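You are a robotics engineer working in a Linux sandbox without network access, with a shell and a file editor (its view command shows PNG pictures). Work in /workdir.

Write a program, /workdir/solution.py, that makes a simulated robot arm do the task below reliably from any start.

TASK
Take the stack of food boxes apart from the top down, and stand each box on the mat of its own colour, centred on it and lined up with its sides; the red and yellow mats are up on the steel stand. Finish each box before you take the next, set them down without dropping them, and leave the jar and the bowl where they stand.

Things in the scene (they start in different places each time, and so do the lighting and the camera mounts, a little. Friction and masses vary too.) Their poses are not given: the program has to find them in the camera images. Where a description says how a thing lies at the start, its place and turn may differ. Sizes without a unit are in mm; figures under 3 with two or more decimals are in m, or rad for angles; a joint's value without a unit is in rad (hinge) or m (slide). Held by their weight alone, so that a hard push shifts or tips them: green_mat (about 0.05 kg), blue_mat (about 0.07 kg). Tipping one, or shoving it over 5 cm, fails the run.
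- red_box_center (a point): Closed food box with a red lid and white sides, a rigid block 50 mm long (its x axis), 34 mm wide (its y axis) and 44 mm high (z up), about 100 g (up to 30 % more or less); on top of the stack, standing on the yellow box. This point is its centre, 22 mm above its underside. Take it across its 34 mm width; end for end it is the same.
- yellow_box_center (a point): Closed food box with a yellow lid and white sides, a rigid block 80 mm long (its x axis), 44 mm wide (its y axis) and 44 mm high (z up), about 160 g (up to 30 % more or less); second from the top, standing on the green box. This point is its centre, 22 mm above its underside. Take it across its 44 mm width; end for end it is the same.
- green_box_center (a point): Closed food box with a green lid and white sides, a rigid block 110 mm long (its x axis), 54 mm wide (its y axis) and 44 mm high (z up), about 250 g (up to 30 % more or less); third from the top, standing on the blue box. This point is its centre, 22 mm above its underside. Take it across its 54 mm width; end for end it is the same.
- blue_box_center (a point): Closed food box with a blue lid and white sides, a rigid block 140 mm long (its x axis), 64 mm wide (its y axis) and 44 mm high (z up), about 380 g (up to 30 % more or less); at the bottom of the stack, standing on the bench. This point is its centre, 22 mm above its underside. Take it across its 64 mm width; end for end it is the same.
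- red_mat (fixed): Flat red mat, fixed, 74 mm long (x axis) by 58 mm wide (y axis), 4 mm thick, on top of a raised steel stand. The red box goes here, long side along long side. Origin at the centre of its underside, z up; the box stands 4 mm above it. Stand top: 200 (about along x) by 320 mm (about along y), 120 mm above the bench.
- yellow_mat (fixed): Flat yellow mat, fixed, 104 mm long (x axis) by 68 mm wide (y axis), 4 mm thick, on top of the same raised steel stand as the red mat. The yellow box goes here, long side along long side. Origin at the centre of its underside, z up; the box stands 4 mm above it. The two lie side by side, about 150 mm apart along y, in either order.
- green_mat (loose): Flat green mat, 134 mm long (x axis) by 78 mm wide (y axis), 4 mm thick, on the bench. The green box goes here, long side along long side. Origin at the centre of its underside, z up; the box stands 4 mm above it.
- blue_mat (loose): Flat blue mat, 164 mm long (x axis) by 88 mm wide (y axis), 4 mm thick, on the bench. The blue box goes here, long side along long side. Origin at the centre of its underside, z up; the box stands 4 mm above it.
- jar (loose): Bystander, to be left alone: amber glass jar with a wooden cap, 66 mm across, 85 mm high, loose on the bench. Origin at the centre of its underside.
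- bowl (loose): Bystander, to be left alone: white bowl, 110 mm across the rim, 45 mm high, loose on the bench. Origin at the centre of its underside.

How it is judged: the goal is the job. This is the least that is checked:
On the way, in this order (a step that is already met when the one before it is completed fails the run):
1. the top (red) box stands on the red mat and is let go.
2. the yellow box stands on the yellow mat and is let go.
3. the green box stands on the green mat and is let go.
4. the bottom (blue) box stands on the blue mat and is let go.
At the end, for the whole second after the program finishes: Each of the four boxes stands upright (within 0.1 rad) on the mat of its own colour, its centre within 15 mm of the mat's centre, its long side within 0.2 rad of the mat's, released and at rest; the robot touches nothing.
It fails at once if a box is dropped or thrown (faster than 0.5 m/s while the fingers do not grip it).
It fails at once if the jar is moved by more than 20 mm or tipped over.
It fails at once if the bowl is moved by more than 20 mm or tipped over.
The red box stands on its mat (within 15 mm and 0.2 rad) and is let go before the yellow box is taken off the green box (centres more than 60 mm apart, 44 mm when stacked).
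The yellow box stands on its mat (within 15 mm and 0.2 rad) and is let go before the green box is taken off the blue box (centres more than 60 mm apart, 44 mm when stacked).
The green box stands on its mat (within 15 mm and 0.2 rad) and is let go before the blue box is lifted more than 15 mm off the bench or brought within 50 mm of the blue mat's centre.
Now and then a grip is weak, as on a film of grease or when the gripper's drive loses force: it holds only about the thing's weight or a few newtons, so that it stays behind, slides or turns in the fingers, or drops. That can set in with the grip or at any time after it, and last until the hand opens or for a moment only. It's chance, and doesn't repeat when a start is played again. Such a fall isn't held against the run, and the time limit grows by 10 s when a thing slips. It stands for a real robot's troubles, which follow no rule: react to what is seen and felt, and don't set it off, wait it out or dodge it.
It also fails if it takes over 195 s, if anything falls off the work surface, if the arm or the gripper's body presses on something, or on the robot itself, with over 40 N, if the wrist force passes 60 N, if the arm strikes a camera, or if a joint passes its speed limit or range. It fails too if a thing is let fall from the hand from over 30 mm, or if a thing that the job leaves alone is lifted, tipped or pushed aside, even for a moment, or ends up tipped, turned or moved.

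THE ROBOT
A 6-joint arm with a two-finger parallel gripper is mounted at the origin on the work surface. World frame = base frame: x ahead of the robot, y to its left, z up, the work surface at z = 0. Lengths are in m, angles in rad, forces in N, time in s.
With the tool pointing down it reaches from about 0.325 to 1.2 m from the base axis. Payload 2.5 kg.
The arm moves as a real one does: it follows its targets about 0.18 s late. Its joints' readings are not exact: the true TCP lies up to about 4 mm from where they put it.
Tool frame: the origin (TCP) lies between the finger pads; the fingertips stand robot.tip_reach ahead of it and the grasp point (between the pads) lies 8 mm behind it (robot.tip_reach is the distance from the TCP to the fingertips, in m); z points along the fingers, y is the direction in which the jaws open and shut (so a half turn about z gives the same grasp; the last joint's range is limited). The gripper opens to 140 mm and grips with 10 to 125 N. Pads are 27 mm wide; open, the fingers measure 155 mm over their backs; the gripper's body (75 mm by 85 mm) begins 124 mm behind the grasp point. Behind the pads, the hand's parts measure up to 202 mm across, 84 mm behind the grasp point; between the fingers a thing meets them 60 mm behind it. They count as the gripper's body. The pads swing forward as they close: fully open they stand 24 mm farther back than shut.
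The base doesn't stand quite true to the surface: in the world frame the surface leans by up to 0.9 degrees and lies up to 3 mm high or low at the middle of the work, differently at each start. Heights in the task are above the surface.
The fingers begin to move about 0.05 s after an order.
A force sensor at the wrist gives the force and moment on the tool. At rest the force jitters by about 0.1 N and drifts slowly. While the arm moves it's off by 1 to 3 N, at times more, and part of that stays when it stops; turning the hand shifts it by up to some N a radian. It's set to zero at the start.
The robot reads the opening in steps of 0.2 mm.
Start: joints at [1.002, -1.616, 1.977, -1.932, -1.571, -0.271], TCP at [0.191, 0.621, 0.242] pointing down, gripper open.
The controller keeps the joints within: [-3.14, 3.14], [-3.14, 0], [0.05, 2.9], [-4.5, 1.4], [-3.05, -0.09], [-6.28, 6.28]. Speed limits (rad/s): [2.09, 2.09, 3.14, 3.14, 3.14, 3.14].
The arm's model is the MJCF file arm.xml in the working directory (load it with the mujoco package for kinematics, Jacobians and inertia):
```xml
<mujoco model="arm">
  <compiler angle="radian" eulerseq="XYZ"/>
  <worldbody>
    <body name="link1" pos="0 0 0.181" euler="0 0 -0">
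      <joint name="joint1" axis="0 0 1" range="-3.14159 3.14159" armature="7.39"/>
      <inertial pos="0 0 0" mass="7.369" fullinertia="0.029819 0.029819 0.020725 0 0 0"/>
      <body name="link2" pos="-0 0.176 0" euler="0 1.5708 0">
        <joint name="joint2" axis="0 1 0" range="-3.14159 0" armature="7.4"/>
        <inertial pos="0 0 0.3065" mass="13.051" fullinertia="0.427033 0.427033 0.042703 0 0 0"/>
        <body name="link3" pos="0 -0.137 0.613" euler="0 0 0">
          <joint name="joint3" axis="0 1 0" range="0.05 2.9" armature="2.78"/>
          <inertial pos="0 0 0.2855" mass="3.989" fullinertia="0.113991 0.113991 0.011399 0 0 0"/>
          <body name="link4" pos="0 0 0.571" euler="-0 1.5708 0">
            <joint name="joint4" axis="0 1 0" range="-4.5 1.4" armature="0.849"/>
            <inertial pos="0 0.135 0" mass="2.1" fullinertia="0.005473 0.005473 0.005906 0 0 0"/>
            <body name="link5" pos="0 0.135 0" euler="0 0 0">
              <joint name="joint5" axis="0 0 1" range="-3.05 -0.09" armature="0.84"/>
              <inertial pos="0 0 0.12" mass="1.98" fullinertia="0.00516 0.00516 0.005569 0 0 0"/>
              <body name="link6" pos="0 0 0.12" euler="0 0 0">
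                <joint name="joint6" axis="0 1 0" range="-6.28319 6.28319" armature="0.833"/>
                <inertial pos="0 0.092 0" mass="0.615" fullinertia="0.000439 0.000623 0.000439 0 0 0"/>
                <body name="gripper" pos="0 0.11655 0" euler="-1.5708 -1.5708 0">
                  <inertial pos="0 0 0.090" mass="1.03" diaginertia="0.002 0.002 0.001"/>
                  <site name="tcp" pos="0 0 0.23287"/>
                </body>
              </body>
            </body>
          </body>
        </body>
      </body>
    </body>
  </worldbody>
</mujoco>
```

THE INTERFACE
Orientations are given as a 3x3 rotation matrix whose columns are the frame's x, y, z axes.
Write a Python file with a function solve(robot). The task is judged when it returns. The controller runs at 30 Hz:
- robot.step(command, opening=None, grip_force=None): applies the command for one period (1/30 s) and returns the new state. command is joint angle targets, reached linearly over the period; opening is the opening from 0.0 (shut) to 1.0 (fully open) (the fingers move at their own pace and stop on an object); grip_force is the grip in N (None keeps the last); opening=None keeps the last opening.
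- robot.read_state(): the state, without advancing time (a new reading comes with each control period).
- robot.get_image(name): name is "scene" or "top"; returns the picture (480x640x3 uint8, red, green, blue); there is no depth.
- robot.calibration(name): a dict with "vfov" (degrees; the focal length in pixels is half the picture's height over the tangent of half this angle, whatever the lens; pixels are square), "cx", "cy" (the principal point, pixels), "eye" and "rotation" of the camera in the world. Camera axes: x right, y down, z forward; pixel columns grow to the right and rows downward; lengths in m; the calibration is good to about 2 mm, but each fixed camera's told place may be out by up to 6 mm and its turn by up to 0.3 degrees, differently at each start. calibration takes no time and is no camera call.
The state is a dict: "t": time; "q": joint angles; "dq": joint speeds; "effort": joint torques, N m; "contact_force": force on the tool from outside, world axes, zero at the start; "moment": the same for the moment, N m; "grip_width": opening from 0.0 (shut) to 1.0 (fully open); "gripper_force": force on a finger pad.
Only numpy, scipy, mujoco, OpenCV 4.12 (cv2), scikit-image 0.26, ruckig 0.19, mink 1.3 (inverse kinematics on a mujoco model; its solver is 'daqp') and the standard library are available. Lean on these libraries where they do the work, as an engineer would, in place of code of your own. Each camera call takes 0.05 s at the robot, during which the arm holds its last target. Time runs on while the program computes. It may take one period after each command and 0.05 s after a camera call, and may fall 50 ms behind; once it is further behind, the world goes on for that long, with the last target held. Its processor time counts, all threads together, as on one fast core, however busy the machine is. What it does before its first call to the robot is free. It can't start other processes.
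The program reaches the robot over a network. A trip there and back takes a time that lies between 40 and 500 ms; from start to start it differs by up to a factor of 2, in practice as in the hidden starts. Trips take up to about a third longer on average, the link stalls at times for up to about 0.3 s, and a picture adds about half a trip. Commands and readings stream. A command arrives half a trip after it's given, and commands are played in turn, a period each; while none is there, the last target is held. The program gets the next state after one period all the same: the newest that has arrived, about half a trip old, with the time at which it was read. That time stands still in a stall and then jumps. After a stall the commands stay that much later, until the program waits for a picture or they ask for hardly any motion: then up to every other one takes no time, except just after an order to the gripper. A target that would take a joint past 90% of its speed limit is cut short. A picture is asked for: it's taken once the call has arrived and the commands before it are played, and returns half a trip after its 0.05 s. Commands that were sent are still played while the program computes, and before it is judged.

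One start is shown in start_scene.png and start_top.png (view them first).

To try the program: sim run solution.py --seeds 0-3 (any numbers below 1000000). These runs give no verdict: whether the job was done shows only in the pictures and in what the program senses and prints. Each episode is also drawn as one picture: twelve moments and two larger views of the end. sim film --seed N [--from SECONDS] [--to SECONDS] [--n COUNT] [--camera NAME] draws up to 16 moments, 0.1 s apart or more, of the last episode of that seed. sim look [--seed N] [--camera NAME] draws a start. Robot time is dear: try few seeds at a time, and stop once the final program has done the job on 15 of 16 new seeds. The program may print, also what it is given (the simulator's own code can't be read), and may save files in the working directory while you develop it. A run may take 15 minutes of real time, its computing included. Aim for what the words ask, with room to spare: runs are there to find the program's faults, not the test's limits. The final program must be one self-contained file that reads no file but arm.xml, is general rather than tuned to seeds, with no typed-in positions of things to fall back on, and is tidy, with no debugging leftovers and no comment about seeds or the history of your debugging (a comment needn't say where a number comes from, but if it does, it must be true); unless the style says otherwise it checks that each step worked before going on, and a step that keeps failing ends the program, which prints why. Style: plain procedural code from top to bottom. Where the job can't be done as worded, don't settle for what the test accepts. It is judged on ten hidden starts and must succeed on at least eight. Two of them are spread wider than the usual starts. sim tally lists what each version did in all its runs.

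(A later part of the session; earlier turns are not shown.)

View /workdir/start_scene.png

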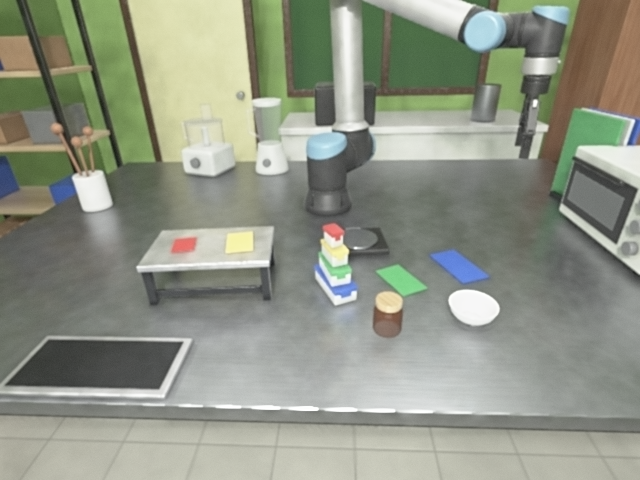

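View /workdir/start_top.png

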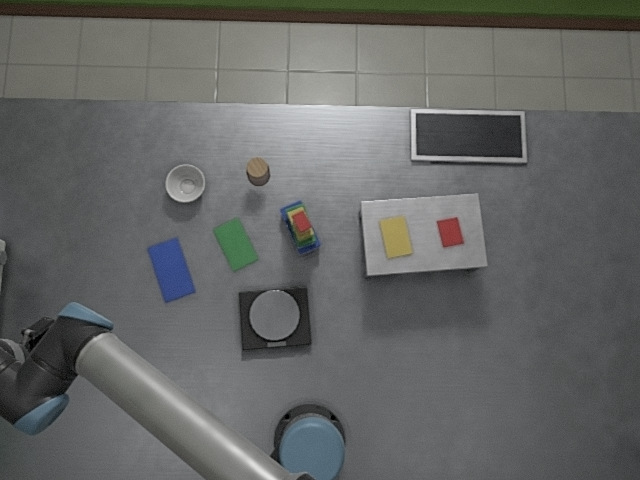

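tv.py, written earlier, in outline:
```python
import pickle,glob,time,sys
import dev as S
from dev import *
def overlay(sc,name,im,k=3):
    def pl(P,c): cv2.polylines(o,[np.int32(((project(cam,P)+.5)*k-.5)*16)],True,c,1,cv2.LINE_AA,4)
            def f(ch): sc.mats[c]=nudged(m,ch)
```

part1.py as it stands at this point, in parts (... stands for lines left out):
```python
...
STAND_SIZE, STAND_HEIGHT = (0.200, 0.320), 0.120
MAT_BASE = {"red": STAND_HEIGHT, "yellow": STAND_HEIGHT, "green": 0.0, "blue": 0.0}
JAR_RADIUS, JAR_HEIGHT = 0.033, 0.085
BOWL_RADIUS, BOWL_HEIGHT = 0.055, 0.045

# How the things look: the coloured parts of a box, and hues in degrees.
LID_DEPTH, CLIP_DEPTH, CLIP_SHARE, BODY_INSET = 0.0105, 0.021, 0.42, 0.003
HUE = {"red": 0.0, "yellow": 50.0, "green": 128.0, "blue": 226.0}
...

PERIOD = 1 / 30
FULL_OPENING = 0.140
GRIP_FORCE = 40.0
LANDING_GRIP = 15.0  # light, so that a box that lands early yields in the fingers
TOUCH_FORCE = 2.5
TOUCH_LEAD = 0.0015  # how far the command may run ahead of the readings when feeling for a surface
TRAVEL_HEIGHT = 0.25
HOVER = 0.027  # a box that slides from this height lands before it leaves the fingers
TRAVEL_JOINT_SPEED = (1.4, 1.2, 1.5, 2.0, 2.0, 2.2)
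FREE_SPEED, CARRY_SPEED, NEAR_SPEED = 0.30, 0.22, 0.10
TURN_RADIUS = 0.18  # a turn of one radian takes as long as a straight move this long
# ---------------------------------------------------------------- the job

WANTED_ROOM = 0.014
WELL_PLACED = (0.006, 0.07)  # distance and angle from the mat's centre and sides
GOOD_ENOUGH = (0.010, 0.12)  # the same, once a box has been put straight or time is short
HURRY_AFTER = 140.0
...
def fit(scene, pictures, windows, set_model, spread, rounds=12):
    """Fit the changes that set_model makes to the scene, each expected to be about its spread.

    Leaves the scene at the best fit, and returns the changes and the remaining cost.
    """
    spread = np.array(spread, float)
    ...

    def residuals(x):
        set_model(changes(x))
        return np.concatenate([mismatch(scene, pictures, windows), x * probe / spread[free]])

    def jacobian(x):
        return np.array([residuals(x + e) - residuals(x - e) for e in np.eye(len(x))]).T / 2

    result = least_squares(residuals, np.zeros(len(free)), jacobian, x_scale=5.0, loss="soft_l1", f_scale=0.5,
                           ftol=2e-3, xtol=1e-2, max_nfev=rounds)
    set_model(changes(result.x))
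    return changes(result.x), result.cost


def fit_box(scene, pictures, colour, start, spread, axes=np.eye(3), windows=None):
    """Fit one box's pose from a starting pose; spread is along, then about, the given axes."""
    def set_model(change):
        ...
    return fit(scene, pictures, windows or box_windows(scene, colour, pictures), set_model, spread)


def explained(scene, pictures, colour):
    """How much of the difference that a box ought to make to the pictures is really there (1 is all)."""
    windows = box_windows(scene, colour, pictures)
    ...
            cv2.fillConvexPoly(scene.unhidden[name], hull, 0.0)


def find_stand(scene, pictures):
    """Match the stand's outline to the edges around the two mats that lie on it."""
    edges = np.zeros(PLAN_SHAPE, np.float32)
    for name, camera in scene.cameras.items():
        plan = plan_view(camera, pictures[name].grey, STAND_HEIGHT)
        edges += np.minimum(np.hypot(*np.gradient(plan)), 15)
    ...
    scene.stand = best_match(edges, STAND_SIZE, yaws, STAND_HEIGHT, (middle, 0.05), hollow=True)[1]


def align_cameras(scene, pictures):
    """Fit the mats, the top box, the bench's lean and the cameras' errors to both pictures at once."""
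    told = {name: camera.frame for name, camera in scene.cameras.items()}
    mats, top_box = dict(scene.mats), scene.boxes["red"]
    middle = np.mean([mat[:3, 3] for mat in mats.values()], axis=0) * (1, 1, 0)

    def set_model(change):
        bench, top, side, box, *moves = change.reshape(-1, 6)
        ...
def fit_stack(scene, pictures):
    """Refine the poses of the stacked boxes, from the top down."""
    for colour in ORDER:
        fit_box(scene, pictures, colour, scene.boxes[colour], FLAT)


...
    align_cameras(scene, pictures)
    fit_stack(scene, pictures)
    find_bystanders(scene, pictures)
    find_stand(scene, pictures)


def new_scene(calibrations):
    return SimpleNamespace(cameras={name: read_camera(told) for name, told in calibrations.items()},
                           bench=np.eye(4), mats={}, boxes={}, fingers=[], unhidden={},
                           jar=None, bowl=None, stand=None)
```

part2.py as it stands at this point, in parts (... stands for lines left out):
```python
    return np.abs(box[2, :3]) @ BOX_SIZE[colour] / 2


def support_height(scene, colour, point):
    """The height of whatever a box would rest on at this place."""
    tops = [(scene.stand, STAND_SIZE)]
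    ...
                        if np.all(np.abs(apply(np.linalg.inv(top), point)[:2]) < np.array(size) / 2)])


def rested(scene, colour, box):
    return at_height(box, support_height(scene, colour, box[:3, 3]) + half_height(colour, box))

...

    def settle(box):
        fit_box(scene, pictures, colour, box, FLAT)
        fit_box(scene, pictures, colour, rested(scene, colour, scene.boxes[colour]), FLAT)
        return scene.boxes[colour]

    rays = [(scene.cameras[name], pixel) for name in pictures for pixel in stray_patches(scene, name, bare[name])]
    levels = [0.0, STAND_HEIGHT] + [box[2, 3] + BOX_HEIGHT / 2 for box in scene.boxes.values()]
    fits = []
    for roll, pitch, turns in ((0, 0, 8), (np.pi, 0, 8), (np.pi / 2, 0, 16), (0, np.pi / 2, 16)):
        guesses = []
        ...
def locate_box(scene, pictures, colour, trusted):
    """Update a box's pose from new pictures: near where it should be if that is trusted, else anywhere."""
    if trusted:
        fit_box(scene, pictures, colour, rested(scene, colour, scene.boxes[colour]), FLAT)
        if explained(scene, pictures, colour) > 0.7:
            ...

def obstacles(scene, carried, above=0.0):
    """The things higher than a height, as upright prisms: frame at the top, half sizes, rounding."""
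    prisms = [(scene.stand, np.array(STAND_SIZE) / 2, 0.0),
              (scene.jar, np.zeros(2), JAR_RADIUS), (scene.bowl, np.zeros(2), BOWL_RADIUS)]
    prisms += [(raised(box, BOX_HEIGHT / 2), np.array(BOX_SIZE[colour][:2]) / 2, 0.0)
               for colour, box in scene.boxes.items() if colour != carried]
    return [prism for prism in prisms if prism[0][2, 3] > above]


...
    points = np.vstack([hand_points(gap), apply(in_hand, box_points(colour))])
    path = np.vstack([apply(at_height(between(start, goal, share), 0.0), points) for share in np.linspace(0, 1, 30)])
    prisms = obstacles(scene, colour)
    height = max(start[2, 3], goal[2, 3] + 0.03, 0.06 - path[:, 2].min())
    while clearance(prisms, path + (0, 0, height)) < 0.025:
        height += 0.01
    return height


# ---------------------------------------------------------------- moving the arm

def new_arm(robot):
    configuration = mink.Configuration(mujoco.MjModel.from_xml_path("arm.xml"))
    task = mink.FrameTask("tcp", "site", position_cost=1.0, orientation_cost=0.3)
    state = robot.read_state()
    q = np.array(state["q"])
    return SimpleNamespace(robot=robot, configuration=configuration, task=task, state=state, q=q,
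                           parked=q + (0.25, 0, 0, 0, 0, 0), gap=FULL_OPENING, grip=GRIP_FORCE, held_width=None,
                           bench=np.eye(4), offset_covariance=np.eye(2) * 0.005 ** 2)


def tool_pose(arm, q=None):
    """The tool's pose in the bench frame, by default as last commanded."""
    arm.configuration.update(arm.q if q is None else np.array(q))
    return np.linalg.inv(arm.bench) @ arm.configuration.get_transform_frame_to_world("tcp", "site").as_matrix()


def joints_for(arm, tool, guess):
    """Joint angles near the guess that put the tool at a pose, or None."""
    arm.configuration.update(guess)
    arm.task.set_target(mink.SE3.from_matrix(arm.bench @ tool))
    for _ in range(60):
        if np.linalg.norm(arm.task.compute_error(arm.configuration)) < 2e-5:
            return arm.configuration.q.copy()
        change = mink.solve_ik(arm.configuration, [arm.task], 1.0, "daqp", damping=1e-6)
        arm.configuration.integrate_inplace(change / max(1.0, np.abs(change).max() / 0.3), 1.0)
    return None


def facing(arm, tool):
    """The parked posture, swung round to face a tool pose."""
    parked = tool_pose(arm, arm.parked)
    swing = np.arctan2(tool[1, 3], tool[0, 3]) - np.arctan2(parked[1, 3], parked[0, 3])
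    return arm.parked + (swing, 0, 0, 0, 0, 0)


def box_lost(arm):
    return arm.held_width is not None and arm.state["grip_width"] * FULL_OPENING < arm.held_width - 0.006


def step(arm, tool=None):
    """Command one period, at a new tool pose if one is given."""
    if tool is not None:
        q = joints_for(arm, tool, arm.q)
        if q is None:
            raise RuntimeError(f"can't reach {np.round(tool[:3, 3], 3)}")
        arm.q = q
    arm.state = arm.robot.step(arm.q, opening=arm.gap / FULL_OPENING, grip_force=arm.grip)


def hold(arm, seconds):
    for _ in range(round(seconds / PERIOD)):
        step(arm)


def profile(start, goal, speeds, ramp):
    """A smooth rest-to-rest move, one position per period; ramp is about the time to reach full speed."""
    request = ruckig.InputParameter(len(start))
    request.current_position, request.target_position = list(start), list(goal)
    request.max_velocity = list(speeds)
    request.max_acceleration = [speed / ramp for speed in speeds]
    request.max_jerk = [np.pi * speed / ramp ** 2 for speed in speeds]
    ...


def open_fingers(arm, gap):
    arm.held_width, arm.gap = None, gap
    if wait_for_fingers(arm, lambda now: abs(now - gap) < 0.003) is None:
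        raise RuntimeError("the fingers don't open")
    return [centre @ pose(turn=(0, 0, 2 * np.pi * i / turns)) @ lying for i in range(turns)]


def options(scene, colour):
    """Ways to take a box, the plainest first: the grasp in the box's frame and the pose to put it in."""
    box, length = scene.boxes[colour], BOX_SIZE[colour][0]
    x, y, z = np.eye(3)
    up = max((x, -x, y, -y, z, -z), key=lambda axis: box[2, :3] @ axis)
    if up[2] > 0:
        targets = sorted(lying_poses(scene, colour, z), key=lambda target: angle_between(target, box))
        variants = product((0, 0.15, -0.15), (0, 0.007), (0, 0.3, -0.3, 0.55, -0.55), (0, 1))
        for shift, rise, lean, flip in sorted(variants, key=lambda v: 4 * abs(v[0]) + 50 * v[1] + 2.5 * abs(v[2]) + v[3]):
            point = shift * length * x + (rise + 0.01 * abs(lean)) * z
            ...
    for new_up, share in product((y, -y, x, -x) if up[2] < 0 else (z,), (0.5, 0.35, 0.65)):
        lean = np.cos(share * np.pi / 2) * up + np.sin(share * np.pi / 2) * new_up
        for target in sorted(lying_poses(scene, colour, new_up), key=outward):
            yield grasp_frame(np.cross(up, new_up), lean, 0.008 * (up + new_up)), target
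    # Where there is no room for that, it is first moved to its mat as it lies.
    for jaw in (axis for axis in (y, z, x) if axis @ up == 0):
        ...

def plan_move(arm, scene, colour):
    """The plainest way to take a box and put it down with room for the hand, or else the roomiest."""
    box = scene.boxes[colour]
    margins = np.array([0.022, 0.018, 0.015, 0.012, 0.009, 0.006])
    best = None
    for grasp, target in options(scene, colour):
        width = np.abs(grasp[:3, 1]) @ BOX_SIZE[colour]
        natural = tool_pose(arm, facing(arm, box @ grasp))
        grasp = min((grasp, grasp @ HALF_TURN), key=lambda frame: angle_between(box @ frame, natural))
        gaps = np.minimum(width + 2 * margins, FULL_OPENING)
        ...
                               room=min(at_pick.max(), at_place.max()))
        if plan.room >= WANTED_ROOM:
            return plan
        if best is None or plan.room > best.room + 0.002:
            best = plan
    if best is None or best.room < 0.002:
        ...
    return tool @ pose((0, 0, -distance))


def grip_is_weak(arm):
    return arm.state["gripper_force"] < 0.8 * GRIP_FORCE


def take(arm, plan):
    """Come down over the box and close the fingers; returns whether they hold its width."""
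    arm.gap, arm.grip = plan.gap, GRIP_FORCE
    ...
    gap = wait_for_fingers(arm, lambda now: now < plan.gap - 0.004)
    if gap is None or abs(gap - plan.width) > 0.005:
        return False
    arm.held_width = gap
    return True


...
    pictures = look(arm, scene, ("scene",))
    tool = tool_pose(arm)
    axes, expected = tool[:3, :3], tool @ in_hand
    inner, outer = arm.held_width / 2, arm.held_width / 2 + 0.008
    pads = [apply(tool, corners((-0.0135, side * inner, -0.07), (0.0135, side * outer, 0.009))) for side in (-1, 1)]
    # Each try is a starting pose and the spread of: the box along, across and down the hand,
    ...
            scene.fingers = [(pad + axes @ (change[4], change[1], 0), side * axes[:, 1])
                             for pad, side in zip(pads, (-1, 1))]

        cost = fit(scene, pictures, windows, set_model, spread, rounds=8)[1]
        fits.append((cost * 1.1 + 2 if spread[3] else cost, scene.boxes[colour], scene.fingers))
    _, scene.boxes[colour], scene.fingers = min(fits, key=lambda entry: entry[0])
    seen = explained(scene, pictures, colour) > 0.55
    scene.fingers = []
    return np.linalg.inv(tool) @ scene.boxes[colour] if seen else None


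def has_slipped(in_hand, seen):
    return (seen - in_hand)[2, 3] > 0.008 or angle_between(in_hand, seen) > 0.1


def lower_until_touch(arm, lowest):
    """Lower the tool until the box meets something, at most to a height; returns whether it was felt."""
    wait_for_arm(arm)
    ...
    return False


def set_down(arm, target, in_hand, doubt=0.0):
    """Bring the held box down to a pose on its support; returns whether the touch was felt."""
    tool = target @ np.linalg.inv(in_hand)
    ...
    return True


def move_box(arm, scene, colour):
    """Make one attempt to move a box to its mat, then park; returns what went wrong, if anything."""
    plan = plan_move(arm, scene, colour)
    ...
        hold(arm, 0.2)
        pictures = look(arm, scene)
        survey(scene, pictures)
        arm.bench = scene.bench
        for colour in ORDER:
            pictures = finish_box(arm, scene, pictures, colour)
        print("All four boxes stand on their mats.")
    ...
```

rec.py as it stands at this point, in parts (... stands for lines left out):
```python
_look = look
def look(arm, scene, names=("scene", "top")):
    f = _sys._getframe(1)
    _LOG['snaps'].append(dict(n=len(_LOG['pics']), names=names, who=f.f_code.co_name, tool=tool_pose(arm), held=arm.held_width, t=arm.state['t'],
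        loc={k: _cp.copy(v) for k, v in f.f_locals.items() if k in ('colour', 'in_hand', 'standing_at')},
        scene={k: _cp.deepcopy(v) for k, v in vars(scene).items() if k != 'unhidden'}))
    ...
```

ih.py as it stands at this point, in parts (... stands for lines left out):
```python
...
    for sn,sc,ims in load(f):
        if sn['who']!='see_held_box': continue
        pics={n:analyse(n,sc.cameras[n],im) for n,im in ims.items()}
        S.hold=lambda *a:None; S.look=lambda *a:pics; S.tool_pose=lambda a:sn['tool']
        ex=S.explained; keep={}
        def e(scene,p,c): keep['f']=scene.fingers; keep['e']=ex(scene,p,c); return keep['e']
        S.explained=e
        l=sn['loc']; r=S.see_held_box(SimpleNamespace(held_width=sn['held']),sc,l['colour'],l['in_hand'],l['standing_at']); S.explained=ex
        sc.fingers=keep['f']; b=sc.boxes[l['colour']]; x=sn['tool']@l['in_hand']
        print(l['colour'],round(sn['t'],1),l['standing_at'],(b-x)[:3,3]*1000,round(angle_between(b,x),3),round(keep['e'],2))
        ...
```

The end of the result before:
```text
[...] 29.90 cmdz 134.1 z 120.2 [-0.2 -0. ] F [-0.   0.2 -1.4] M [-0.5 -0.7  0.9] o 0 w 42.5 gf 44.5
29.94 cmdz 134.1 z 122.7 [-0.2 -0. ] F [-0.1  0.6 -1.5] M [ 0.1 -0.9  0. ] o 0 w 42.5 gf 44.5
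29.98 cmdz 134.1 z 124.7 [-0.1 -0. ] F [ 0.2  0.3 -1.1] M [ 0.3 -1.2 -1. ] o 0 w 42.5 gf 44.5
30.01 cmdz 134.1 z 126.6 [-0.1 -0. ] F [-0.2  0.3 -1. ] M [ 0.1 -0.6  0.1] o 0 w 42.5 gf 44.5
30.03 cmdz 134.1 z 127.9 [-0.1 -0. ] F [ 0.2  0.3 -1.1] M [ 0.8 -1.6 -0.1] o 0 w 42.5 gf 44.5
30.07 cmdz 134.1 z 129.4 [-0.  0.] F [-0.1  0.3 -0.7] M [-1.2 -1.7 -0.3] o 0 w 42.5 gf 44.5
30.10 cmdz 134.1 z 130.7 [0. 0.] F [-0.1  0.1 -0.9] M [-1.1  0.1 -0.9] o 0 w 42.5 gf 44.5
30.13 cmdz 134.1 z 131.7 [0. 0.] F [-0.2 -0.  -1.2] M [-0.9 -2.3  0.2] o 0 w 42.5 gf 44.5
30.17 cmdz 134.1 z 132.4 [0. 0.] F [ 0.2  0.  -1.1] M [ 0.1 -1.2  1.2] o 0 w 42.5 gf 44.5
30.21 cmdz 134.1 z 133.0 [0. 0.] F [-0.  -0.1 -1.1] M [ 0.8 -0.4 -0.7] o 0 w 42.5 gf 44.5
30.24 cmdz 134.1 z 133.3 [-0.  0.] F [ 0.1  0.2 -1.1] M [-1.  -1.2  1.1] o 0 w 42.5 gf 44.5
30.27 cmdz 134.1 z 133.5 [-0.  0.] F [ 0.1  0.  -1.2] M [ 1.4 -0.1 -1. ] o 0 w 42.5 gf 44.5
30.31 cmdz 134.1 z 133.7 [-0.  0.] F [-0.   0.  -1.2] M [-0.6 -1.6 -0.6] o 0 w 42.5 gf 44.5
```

```bash
cd /workdir; cat > sc.py <<'E'
from ih import *
sn,sc,ims=load('data/r_16769029444043.pkl')[-1]
rows=[]
for z in (0,.015,.022,.03):
    r=[]
    for n in ('top','scene'):
        x,y=np.mgrid[.22:.52:.001,-.05:.25:.001]; uv=project(sc.cameras[n],np.dstack([x,y,x*0+z])).astype('float32')
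        im=cv2.remap(ims[n][:,:,::-1].copy(),uv[...,0],uv[...,1],cv2.INTER_CUBIC); im[::50,::3]=255; im[::3,::50]=255; r.append(im)
    rows.append(np.vstack(r))
cv2.imwrite('z.png',cv2.resize(np.hstack(rows),None,fx=1.5,fy=1.5))
E
python3 sc.py
```

View /workdir/z.png

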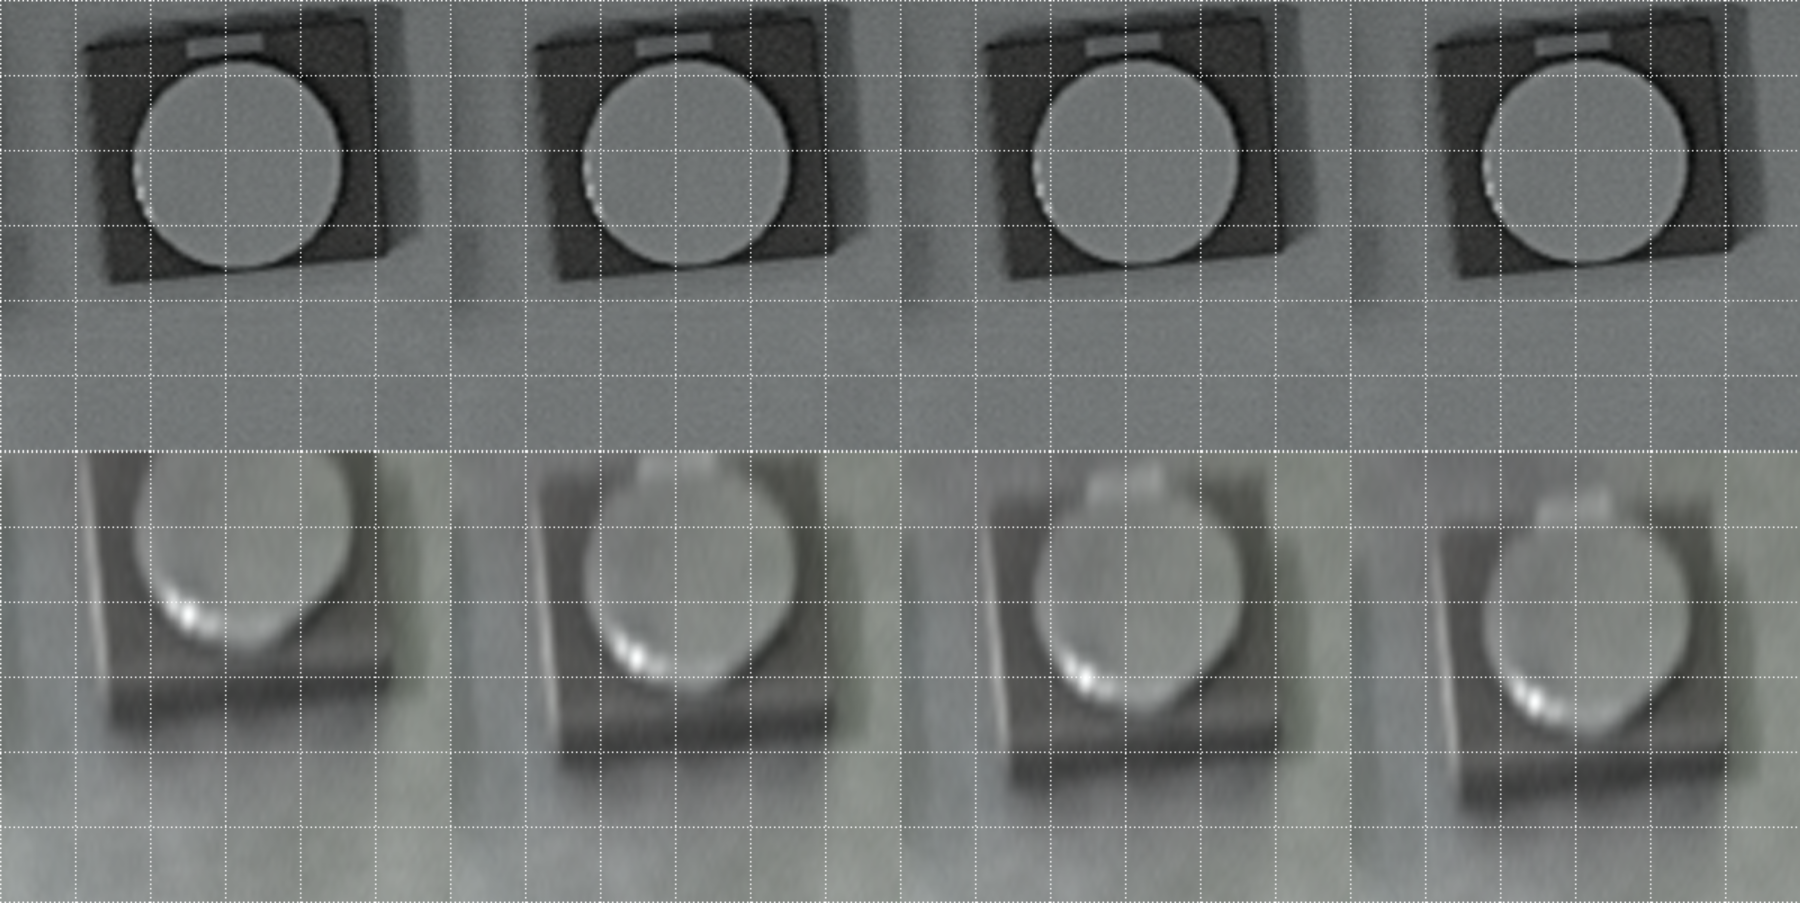

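```bash
cd /workdir; cat part1.py part2.py > main.py; python3 - <<'E'
s=open('main.py').read()
def rep(a,b):
    global s
    assert s.count(a)==1,(s.count(a),a); s=s.replace(a,b)
def sub(a,b,new):
    global s
    i=s.index(a); j=s.index(b,i); s=s[:i]+new+s[j:]
rep("BOWL_RADIUS, BOWL_HEIGHT = 0.055, 0.045\n","BOWL_RADIUS, BOWL_HEIGHT = 0.055, 0.045\nSCALE_SIZE, SCALE_HEIGHT, SCALE_PLATE = (0.158, 0.186), 0.029, 0.140  # the kitchen scale, measured in pictures\n")
rep("GRIP_FORCE = 40.0\nLANDING_GRIP = 15.0  # light, so that a box that lands early yields in the fingers\n","GRIP_FORCE, HARD_GRIP = 40.0, 80.0\n")
rep("HOVER = 0.027  # a box that slides from this height lands before it leaves the fingers\n","""TRIAL_LIFT, HOVER = 0.020, 0.022  # a box that slides from these heights lands before it leaves the fingers
FEEL_FROM = 0.010  # the last part of the way down is made by touch
CARRY_ROOM = 0.035  # enough even for a box that has slid down to the fingertips
""")
# robust loss on the pixels only
rep('''        return np.concatenate([mismatch(scene, pictures, windows), x * probe / spread[free]])
''','''        error = mismatch(scene, pictures, windows)
        softened = error * np.sqrt(2 / (1 + np.sqrt(1 + 4 * error ** 2)))  # a soft L1 loss, for the pixels only
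        return np.concatenate([softened, x * probe / spread[free]])
''')
rep('''x_scale=5.0, loss="soft_l1", f_scale=0.5,
                           ftol=2e-3, xtol=1e-2, max_nfev=rounds)''','''x_scale=5.0, ftol=2e-3, xtol=1e-2, max_nfev=rounds)''')
rep('''    Leaves the scene at the best fit, and returns the changes and the remaining cost.''','''    Leaves the scene at the best fit, and returns the remaining cost.''')
rep("    return changes(result.x), result.cost","    return result.cost")
sub("def fit_box(","def explained",'''def fit_box(scene, pictures, colour, start, spread=FLAT):
    """Fit one box's pose from a starting pose; spread is along, then about, the bench's axes."""
    def set_model(change):
        scene.boxes[colour] = nudged(start, change)

    scene.boxes[colour] = start
    fit(scene, pictures, box_windows(scene, colour, pictures), set_model, spread)


''')
s=s.replace(", FLAT)\n        fit_box",")\n        fit_box").replace("scene.boxes[colour]), FLAT)","scene.boxes[colour]))").replace("scene.boxes[colour], FLAT)","scene.boxes[colour])")
rep("def align_cameras(",'''def find_scale(scene, picture):
    """Find the kitchen scale, a light plate on a dark body, if there is one."""
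    plan = np.log(plan_view(scene.cameras["top"], picture.grey, SCALE_HEIGHT) + 1)
    score, plate = best_match(plan, (SCALE_PLATE,), [0.0], SCALE_HEIGHT)
    if score > 0.35:
        yaws = np.arange(-np.pi / 2, np.pi / 2, 0.06)
        scene.scale = best_match(-plan, SCALE_SIZE, yaws, SCALE_HEIGHT, (plate[:2, 3], 0.025))[1]


def align_cameras(''')
rep("    find_stand(scene, pictures)\n\n","    find_stand(scene, pictures)\n    find_scale(scene, top)\n\n")
rep("jar=None, bowl=None, stand=None)","jar=None, bowl=None, stand=None, scale=None)")
sub("def support_height","def rested",'''def platforms(scene, colour):
    """The raised level surfaces other than a box's own lid: a frame on each, and its size."""
    tops = [(scene.stand, STAND_SIZE)] + ([] if scene.scale is None else [(scene.scale, SCALE_SIZE)])
    return tops + [(raised(box, BOX_HEIGHT / 2), BOX_SIZE[other][:2])
                   for other, box in scene.boxes.items() if other != colour]


def support_height(scene, colour, point):
    """The height of whatever a box would rest on at this place."""
    mats = [(raised(mat, MAT_THICKNESS), MAT_SIZE[other]) for other, mat in scene.mats.items()]
    return max([0.0] + [top[2, 3] for top, size in platforms(scene, colour) + mats
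                        if np.all(np.abs((point - top[:3, 3]) @ top[:3, :2]) < np.array(size) / 2)])


''')
rep("    levels = [0.0, STAND_HEIGHT] + [box[2, 3] + BOX_HEIGHT / 2 for box in scene.boxes.values()]\n","    levels = [0.0] + [top[2, 3] for top, _ in platforms(scene, colour)]\n")
sub("    prisms = [(scene.stand, np.array","    return [prism for",'''    prisms = [(top, np.array(size) / 2, 0.0) for top, size in platforms(scene, carried)]
    prisms += [(scene.jar, np.zeros(2), JAR_RADIUS), (scene.bowl, np.zeros(2), BOWL_RADIUS)]
''')
rep("goal[2, 3] + 0.03, 0.06 - path[:, 2].min())","goal[2, 3] + CARRY_ROOM, CARRY_ROOM + MAT_THICKNESS - path[:, 2].min())")
rep("height)) < 0.025:\n        height += 0.01","height)) < CARRY_ROOM:\n        height += 0.005")
# arm with a place-dependent offset
sub("def new_arm","def facing",'''def new_arm(robot):
    configuration = mink.Configuration(mujoco.MjModel.from_xml_path("arm.xml"))
    task = mink.FrameTask("tcp", "site", position_cost=1.0, orientation_cost=0.3)
    state = robot.read_state()
    q = np.array(state["q"])
    return SimpleNamespace(robot=robot, configuration=configuration, task=task, state=state,
                           q=q, parked=q + (0.25, 0, 0, 0, 0, 0), gap=FULL_OPENING, grip=GRIP_FORCE,
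                           held=None, bench=np.eye(4), middle=np.zeros(2),
                           offset=np.zeros(6), offset_covariance=np.diag([0.005, 0.008, 0.008] * 2) ** 2)


def offset_terms(arm, frame):
    """The arm and the cameras disagree a little: by this matrix times arm.offset, at the frame's place."""
    return np.kron(np.eye(3, 2), np.append(1.0, frame[:2, 3] - arm.middle))


def learn_offset(arm, effect, miss):
    """A Kalman update of arm.offset from a miss that equals effect times the offset's error."""
    covariance = arm.offset_covariance + np.diag([0.001, 0, 0] * 2) ** 2
    gain = covariance @ effect.T @ np.linalg.inv(effect @ covariance @ effect.T + np.eye(len(miss)) * 0.002 ** 2)
    arm.offset = arm.offset + gain @ miss
    arm.offset_covariance = (np.eye(6) - gain @ effect) @ covariance


def tool_pose(arm, q=None):
    """The tool's pose in the bench frame, by default as last commanded."""
    arm.configuration.update(arm.q if q is None else np.array(q))
    tool = np.linalg.inv(arm.bench) @ arm.configuration.get_transform_frame_to_world("tcp", "site").as_matrix()
    nearly = pose(-offset_terms(arm, tool) @ arm.offset) @ tool
    return pose(-offset_terms(arm, nearly) @ arm.offset) @ tool


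def joints_for(arm, tool, guess):
    """Joint angles near the guess that put the tool at a pose, or None."""
    arm.configuration.update(guess)
    arm.task.set_target(mink.SE3.from_matrix(arm.bench @ pose(offset_terms(arm, tool) @ arm.offset) @ tool))
    for _ in range(60):
        if np.linalg.norm(arm.task.compute_error(arm.configuration)) < 2e-5:
            return arm.configuration.q.copy()
        change = mink.solve_ik(arm.configuration, [arm.task], 1.0, "daqp", damping=1e-6)
        arm.configuration.integrate_inplace(change / max(1.0, np.abs(change).max() / 0.3), 1.0)
    return None


''')
sub("def box_lost","def hold",'''def box_lost(arm):
    return arm.held is not None and arm.state["grip_width"] * FULL_OPENING < arm.held.width - 0.006


def grip_is_weak(arm):
    return arm.state["gripper_force"] < 0.8 * GRIP_FORCE


def step(arm, tool=None):
    """Command one period, at a new tool pose if one is given, and watch the grip on a held box."""
    if tool is not None:
        q = joints_for(arm, tool, arm.q)
        if q is None:
            raise RuntimeError(f"can't reach {np.round(tool[:3, 3], 3)}")
        arm.q = q
    arm.state = arm.robot.step(arm.q, opening=arm.gap / FULL_OPENING, grip_force=arm.grip)
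    if arm.held is not None:
        # The pad force is steady unless the box moves between the pads.
        arm.held.disturbed |= abs(arm.state["gripper_force"] - arm.held.force) > 3.0
        if arm.held.under_way and grip_is_weak(arm):
            arm.grip = HARD_GRIP


''')
rep("arm.held_width, arm.gap = None, gap","arm.held, arm.gap = None, gap")
sub("def grip_is_weak(arm):\n    return arm.state[\"gripper_force\"] < 0.8 * GRIP_FORCE\n\n\ndef take","def take","")
rep("    arm.held_width = gap\n",'''    arm.held = SimpleNamespace(width=gap, force=arm.state["gripper_force"], disturbed=False, under_way=False)
''')
rep("arm.held_width / 2, arm.held_width / 2 + 0.008","arm.held.width / 2, arm.held.width / 2 + 0.008")
rep("rounds=8)[1]","rounds=8)")
rep('''    scene.fingers = []
    return np.linalg.inv(tool)''','''    scene.fingers = []
    step(arm)
    return np.linalg.inv(tool)''')
sub("def has_slipped","def lower_until",'''def slide(tool, in_hand, seen):
    """How much lower the box is seen than it was taken."""
    return (tool @ (in_hand - seen))[2, 3]


def has_slipped(arm, in_hand, seen):
    if seen is None:
        return False
    return (slide(tool_pose(arm), in_hand, seen) > (0.008 if arm.held.disturbed else 0.014)
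            or angle_between(in_hand, seen) > 0.1)


''')
sub("def set_down","def move_box",'''def set_down(arm, target, in_hand, feel_from=FEEL_FROM):
    """Bring the held box down to a pose on its support; returns whether the touch was felt."""
    tool = target @ np.linalg.inv(in_hand)
    start = raised(tool, feel_from)
    return (move(arm, at_height(tool, max(tool_pose(arm)[2, 3], start[2, 3])), NEAR_SPEED)
            and move(arm, start, NEAR_SPEED) and lower_until_touch(arm, tool[2, 3] - 0.007))


def lift(arm, scene, colour, in_hand):
    """Raise the box a little and check the hold; if it is poor, put the box back and return False."""
    source = scene.boxes[colour]
    tool = raised(tool_pose(arm), TRIAL_LIFT)
    if grip_is_weak(arm) or not move(arm, tool, NEAR_SPEED):
        return False
    seen = see_held_box(arm, scene, colour, in_hand)
    print(" lift", arm.state["t"], None if seen is None else (((seen - in_hand)[:3, 3] * 1000).round(1), round(angle_between(seen, in_hand), 2)), round(arm.state["gripper_force"]), arm.held.disturbed)  # DEV
    if box_lost(arm):
        return False
    if has_slipped(arm, in_hand, seen) or grip_is_weak(arm):
        set_down(arm, source, seen if has_slipped(arm, in_hand, seen) else in_hand)
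        return False
    if seen is not None and not arm.held.disturbed:
        # The jaws have centred the box, which shows how far off they were across it.
        camera, expected, across = scene.cameras["scene"], (tool @ in_hand)[:3, 3], tool[:3, 1:2].T
        found = point_at_height(camera, project(camera, (tool @ seen)[:3, 3]), expected[2])
        learn_offset(arm, -across @ offset_terms(arm, tool), across @ (found - expected))
        print(" across", (across @ (found - expected) * 1000).round(1), (arm.offset * 1000).round(1))  # DEV
    return True


def carry(arm, scene, colour, plan, in_hand):
    """Carry the box, as low as is safe, to just above its target; returns whether it is still held."""
    start, place = tool_pose(arm), plan.target @ np.linalg.inv(in_hand)
    height = carry_height(scene, colour, start, place, in_hand, plan.width)
    route = (at_height(start, height), at_height(place, height), at_height(place, min(height, place[2, 3] + 0.045)))
    arm.held.under_way = True
    if not all(move(arm, goal, CARRY_SPEED) for goal in route):
        return False
    # After a slip the box may hang low, or drop so that the fingers shut above its lid.
    if arm.held.disturbed:
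        lower_until_touch(arm, place[2, 3] + HOVER)
        return not box_lost(arm)
    return move(arm, raised(place, HOVER), NEAR_SPEED)


def land(arm, scene, colour, plan, in_hand):
    """Set the box down and centre it before letting go; returns whether it was held to the end."""
    seen = see_held_box(arm, scene, colour, in_hand)
    print(" hover", arm.state["t"], None if seen is None else (((seen - in_hand)[:3, 3] * 1000).round(1), round(angle_between(seen, in_hand), 2)), round(arm.state["gripper_force"]), arm.held.disturbed)  # DEV
    if box_lost(arm):
        return False
    first_try = not arm.held.disturbed and not has_slipped(arm, in_hand, seen)
    held, feel_from = in_hand.copy(), FEEL_FROM
    if has_slipped(arm, in_hand, seen):
        held = seen
    elif seen is not None:
        held[1, 3] = seen[1, 3]
        feel_from += max(0.0, slide(tool_pose(arm), in_hand, seen)) / 2
    for corrections_left in (2, 1, 0):
        if not set_down(arm, plan.target, held, feel_from) or grip_is_weak(arm):
            return False
        tool = tool_pose(arm)
        seen = see_held_box(arm, scene, colour, held, standing_at=plan.target[2, 3])
        if seen is None or grip_is_weak(arm):
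            return False
        box = tool @ seen
        print(" down", arm.state["t"], "dz", ((tool @ in_hand - plan.target)[2, 3] * 1000).round(1), ((box - plan.target)[:3, 3] * 1000).round(1))  # DEV
        if first_try:
            # An error along the box at the pick is still in the hand, and adds to the one here.
            effect = np.outer(tool[:3, 0], plan.pick[:3, 0]) @ offset_terms(arm, plan.pick) - offset_terms(arm, tool)
            learn_offset(arm, effect[:2], (box - tool @ in_hand)[:2, 3])
            print(" offset", (arm.offset * 1000).round(1))  # DEV
        if np.linalg.norm((box - plan.target)[:2, 3]) < CENTRED or not corrections_left:
            return True
        tool = tool_pose(arm)
        held, feel_from, first_try = np.linalg.inv(tool) @ box, 0.004, False
        move(arm, raised(tool, feel_from), NEAR_SPEED)


''')
rep("WELL_PLACED = (0.006, 0.07)  #","CENTRED = 0.004  # a box farther than this from the mat's centre is shifted before it is let go\nWELL_PLACED = (0.007, 0.09)  #")
rep("        arm.bench = scene.bench\n","        arm.bench, arm.middle = scene.bench, work_middle(scene)[:2]\n")
rep("    middle = np.mean([mat[:3, 3] for mat in mats.values()], axis=0) * (1, 1, 0)\n","    middle = work_middle(scene)\n")
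rep("def align_cameras(",'''def work_middle(scene):
    return np.mean([mat[:3, 3] for mat in scene.mats.values()], axis=0) * (1, 1, 0)


def align_cameras(''')
sub("        variants = product(","        return\n",'''        variants = product((y, x), (0, 0.15, -0.15), (0, 0.007), (0, 0.3, -0.3, 0.6, -0.6), (0, 1))
        for jaw, shift, rise, lean, flip in sorted(variants, key=awkwardness):
            along = np.cross(jaw, z)
            point = shift * along * BOX_SIZE[colour] + (rise + 0.01 * abs(lean)) * z
            yield grasp_frame(jaw, np.cos(lean) * z + np.sin(lean) * along, point), targets[flip]
''')
rep("    box, length = scene.boxes[colour], BOX_SIZE[colour][0]\n","    box = scene.boxes[colour]\n")
rep("def options(",'''def awkwardness(variant):
    jaw, shift, rise, lean, flip = variant
    return 5 * jaw[0] + 4 * abs(shift) + 50 * rise + 2.5 * abs(lean) + flip


def options(''')
rep("0.008 * (up + new_up))","0.010 * up + 0.006 * new_up)")
rep('''        natural = tool_pose(arm, facing''','''        if width > FULL_OPENING - 0.02:
            continue
        natural = tool_pose(arm, facing''')
rep("if best is None or plan.room > best.room + 0.002","if best is None or plan.room > best.room + 0.003")
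open('main.py','w').write(s)
E
sed -i 's/held=arm.held_width/held=arm.held and arm.held.width/' rec.py
sed -i "s/SimpleNamespace(held_width=sn\['held'\])/SimpleNamespace(held=SimpleNamespace(width=sn['held']))/; s/S.hold=lambda/S.step=lambda *a:None; S.hold=lambda/" ih.py
cat main.py rec.py > dev.py
cat > syn.py <<'E'
# synthetic falls pasted into real pictures: checks search_box and plan_move
from ih import *
import time,copy
from tv import overlay
rng=np.random.default_rng(int(sys.argv[1]))
class R:
    def read_state(s): return dict(q=[1.002,-1.616,1.977,-1.932,-1.571,-0.271])
arm=new_arm(R())
for f in sorted(glob.glob('data/r_167*')):
    L=load(f); sn,sc,ims=L[0]; sc.scale=None
    P=pickle.load(open(f,'rb')); top=analyse('top',sc.cameras['top'],P['pics'][1][2]); find_scale(sc,top); print(sc.scale[:2].round(3).tolist())
    for k in range(int(sys.argv[2])):
        t=copy.deepcopy(sc); c=ORDER[rng.integers(2) if rng.random()<.7 else rng.integers(2,4)]
        for o in ORDER[:ORDER.index(c)]: t.boxes[o]=seat(t,o)
        a,b=t.boxes[c][:3,3],t.mats[c][:3,3]
        for _ in range(100):
            face=rng.integers(4) if c in ORDER[:2] else rng.choice([0,0,1])
            B=rested(t,c,pose(a+(b-a)*rng.uniform(.1,1.05)+rng.normal(size=3)*.02,(0,0,rng.uniform(-3,3)))@pose(turn=[(0,0,0),(np.pi/2,0,0),(0,np.pi/2,0),(np.pi,0,0)][face]))
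            if clearance(obstacles(t,c,B[2,3]-half_height(c,B)+.005),apply(B,box_points(c)))>.003: break
        t.boxes[c]=B
        pics={n:SimpleNamespace(share={c:np.clip(draw(t,n,c,(0,0,640,480))*rng.uniform(.8,1.1)+rng.normal(size=(480,640))*.08,0,1).astype('f')}) for n in t.cameras}
        t0=time.process_time(); search_box(t,pics,c); t1=time.process_time(); E=t.boxes[c]
        try: p=plan_move(arm,t,c); r=f"room {p.room:.3f} w {p.width:.3f} lean {p.pick[2,2]:.2f} up {p.target[2,2]:.0f}"
        except RuntimeError as e: r=e
        print(c,face,B[:3,3],'err %.1f %.2f'%(np.linalg.norm((E-B)[:3,3])*1000,min(angle_between(E,B),angle_between(E,B@HALF_TURN))),'ex %.2f'%explained(t,pics,c),'t %.1f %.1f'%(t1-t0,time.process_time()-t1),r)
E
OMP_NUM_THREADS=1 python3 syn.py 0 10
```

```text
[[0.994, -0.109, 0.0, 0.316], [0.109, 0.994, 0.0, 0.1]]
yellow 3 [ 0.5597 -0.031   0.026 ] err 18.2 1.10 ex 0.53 t 0.6 0.1 room 0.022 w 0.080 lean -0.71 up 0
blue 0 [0.5875 0.0918 0.022 ] err 0.2 0.00 ex 0.96 t 0.5 0.0 room 0.019 w 0.064 lean -1.00 up 1
yellow 0 [0.5245 0.1058 0.022 ] err 0.2 0.00 ex 0.94 t 0.5 0.0 room 0.022 w 0.044 lean -1.00 up 1
blue 1 [0.5643 0.2066 0.032 ] err 0.2 0.00 ex 0.90 t 0.5 0.0 room 0.022 w 0.044 lean -1.00 up 0
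red 1 [ 0.593  -0.2782  0.137 ] err 0.1 0.00 ex 0.97 t 0.5 0.0 room 0.022 w 0.050 lean -0.71 up 1
red 1 [0.5948 0.0697 0.017 ] err 0.3 0.00 ex 0.99 t 0.5 0.0 room 0.022 w 0.050 lean -0.71 up 1
green 0 [0.4461 0.3981 0.026 ] err 1.0 0.01 ex 0.86 t 0.7 0.0 room 0.018 w 0.054 lean -1.00 up 1
red 2 [ 0.5801 -0.2055  0.149 ] err 0.2 0.00 ex 0.93 t 0.5 0.0 room 0.022 w 0.034 lean -0.71 up 1
red 1 [ 0.6057 -0.3285  0.137 ] err 0.9 0.00 ex 0.95 t 0.6 0.0 room 0.022 w 0.050 lean -0.71 up 1
green 1 [0.5039 0.337  0.071 ] err 0.1 0.00 ex 1.00 t 0.6 0.0 room 0.015 w 0.110 lean -0.71 up 1
[[0.994, -0.109, 0.0, 0.324], [0.109, 0.994, 0.0, 0.104]]
yellow 1 [ 0.4068 -0.4745  0.146 ] err 0.1 0.01 ex 0.98 t 0.6 0.0 room 0.022 w 0.080 lean -0.71 up 1
yellow 1 [ 0.4445 -0.2973  0.19  ] err 0.1 0.00 ex 0.98 t 0.4 0.0 room 0.022 w 0.080 lean -0.71 up 1
yellow 0 [ 0.5655 -0.0581  0.022 ] err 0.1 0.00 ex 0.93 t 0.4 0.0 room 0.022 w 0.044 lean -1.00 up 1
yellow 0 [ 0.5483 -0.1395  0.022 ] err 0.0 0.00 ex 0.89 t 0.4 0.0 room 0.022 w 0.044 lean -1.00 up 1
red 0 [ 0.5813 -0.0027  0.022 ] err 0.2 0.00 ex 0.93 t 0.4 0.0 room 0.022 w 0.034 lean -1.00 up 1
red 3 [ 0.5604 -0.0811  0.022 ] err 0.2 0.02 ex 0.92 t 0.5 0.0 room 0.022 w 0.050 lean -0.71 up 0
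red 0 [ 0.4888 -0.1738  0.022 ] err 0.1 0.03 ex 0.85 t 0.4 0.0 room 0.015 w 0.034 lean -1.00 up 1
red 0 [0.5815 0.025  0.022 ] err 0.2 0.00 ex 0.86 t 0.4 0.0 room 0.022 w 0.034 lean -1.00 up 1
yellow 3 [ 0.526  -0.1797  0.022 ] err 0.4 0.02 ex 0.89 t 0.5 0.2 room 0.022 w 0.044 lean -0.71 up 0
red 1 [ 0.4369 -0.3549  0.137 ] err 0.9 0.01 ex 0.94 t 0.6 0.0 room 0.022 w 0.050 lean -0.71 up 1
[[0.12, 0.993, 0.0, 0.316], [-0.993, 0.12, 0.0, 0.12]]
blue 0 [0.5626 0.3113 0.026 ] err 0.1 0.00 ex 0.96 t 0.6 0.0 room 0.022 w 0.064 lean -1.00 up 1
red 2 [ 0.5999 -0.2938  0.145 ] err 0.2 0.01 ex 1.03 t 0.4 0.0 room 0.022 w 0.034 lean -0.71 up 1
yellow 2 [ 0.6376 -0.0881  0.04  ] err 0.2 0.00 ex 0.98 t 0.4 0.1 room 0.009 w 0.044 lean -1.00 up 0
green 0 [0.4961 0.2706 0.022 ] err 0.2 0.00 ex 0.95 t 0.4 0.1 room 0.016 w 0.054 lean -0.96 up 1
blue 0 [0.6046 0.2784 0.026 ] err 0.0 0.00 ex 0.98 t 0.8 0.0 room 0.022 w 0.064 lean -1.00 up 1
red 2 [ 0.5841 -0.2782  0.145 ] err 0.2 0.02 ex 0.98 t 0.4 0.0 room 0.022 w 0.034 lean -0.71 up 1
red 1 [0.4911 0.3478 0.017 ] err 0.1 0.00 ex 0.98 t 0.5 0.1 room 0.022 w 0.044 lean -1.00 up 0
red 1 [0.5597 0.0973 0.017 ] err 0.0 0.00 ex 1.03 t 0.4 0.0 room 0.022 w 0.050 lean -0.71 up 1
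yellow 2 [0.5668 0.1502 0.04  ] err 0.6 0.03 ex 0.87 t 0.5 0.0 room 0.022 w 0.044 lean -0.71 up 1
yellow 0 [0.5467 0.0344 0.022 ] err 0.1 0.00 ex 0.88 t 0.4 0.0 room 0.022 w 0.044 lean -1.00 up 1
[[0.12, 0.993, 0.0, 0.324], [-0.993, 0.12, 0.0, 0.08]]
yellow 2 [ 0.4663 -0.1633  0.16  ] err 0.2 0.00 ex 0.94 t 0.6 0.0 room 0.022 w 0.044 lean -0.71 up 1
yellow 1 [ 0.3981 -0.2454  0.146 ] err 0.2 0.01 ex 0.97 t 0.7 0.0 room 0.022 w 0.080 lean -0.71 up 1
green 0 [0.5856 0.2622 0.026 ] err 0.4 0.00 ex 0.94 t 0.6 0.0 room 0.022 w 0.054 lean -1.00 up 1
blue 0 [0.5331 0.4708 0.026 ] err 0.3 0.00 ex 0.94 t 0.6 0.0 room 0.022 w 0.064 lean -1.00 up 1
yellow 2 [ 0.4503 -0.1707  0.16  ] err 0.1 0.00 ex 0.98 t 0.5 0.0 room 0.022 w 0.044 lean -0.71 up 1
red 2 [ 0.4471 -0.1768  0.145 ] err 0.2 0.01 ex 0.99 t 0.4 0.0 room 0.022 w 0.034 lean -0.71 up 1
red 1 [ 0.4796 -0.2576  0.137 ] err 0.3 0.01 ex 0.90 t 0.4 0.0 room 0.022 w 0.050 lean -0.71 up 1
yellow 0 [ 0.519  -0.1061  0.11  ] err 0.2 0.00 ex 0.90 t 0.5 0.0 room 0.015 w 0.044 lean -1.00 up 1
yellow 0 [ 0.3622 -0.2282  0.146 ] err 0.4 0.01 ex 0.94 t 0.6 0.0 room 0.022 w 0.044 lean -1.00 up 1
red 3 [ 0.4849 -0.1929  0.142 ] err 279.7 0.23 ex 0.91 t 0.5 0.1 room 0.021 w 0.050 lean -0.71 up 0
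```

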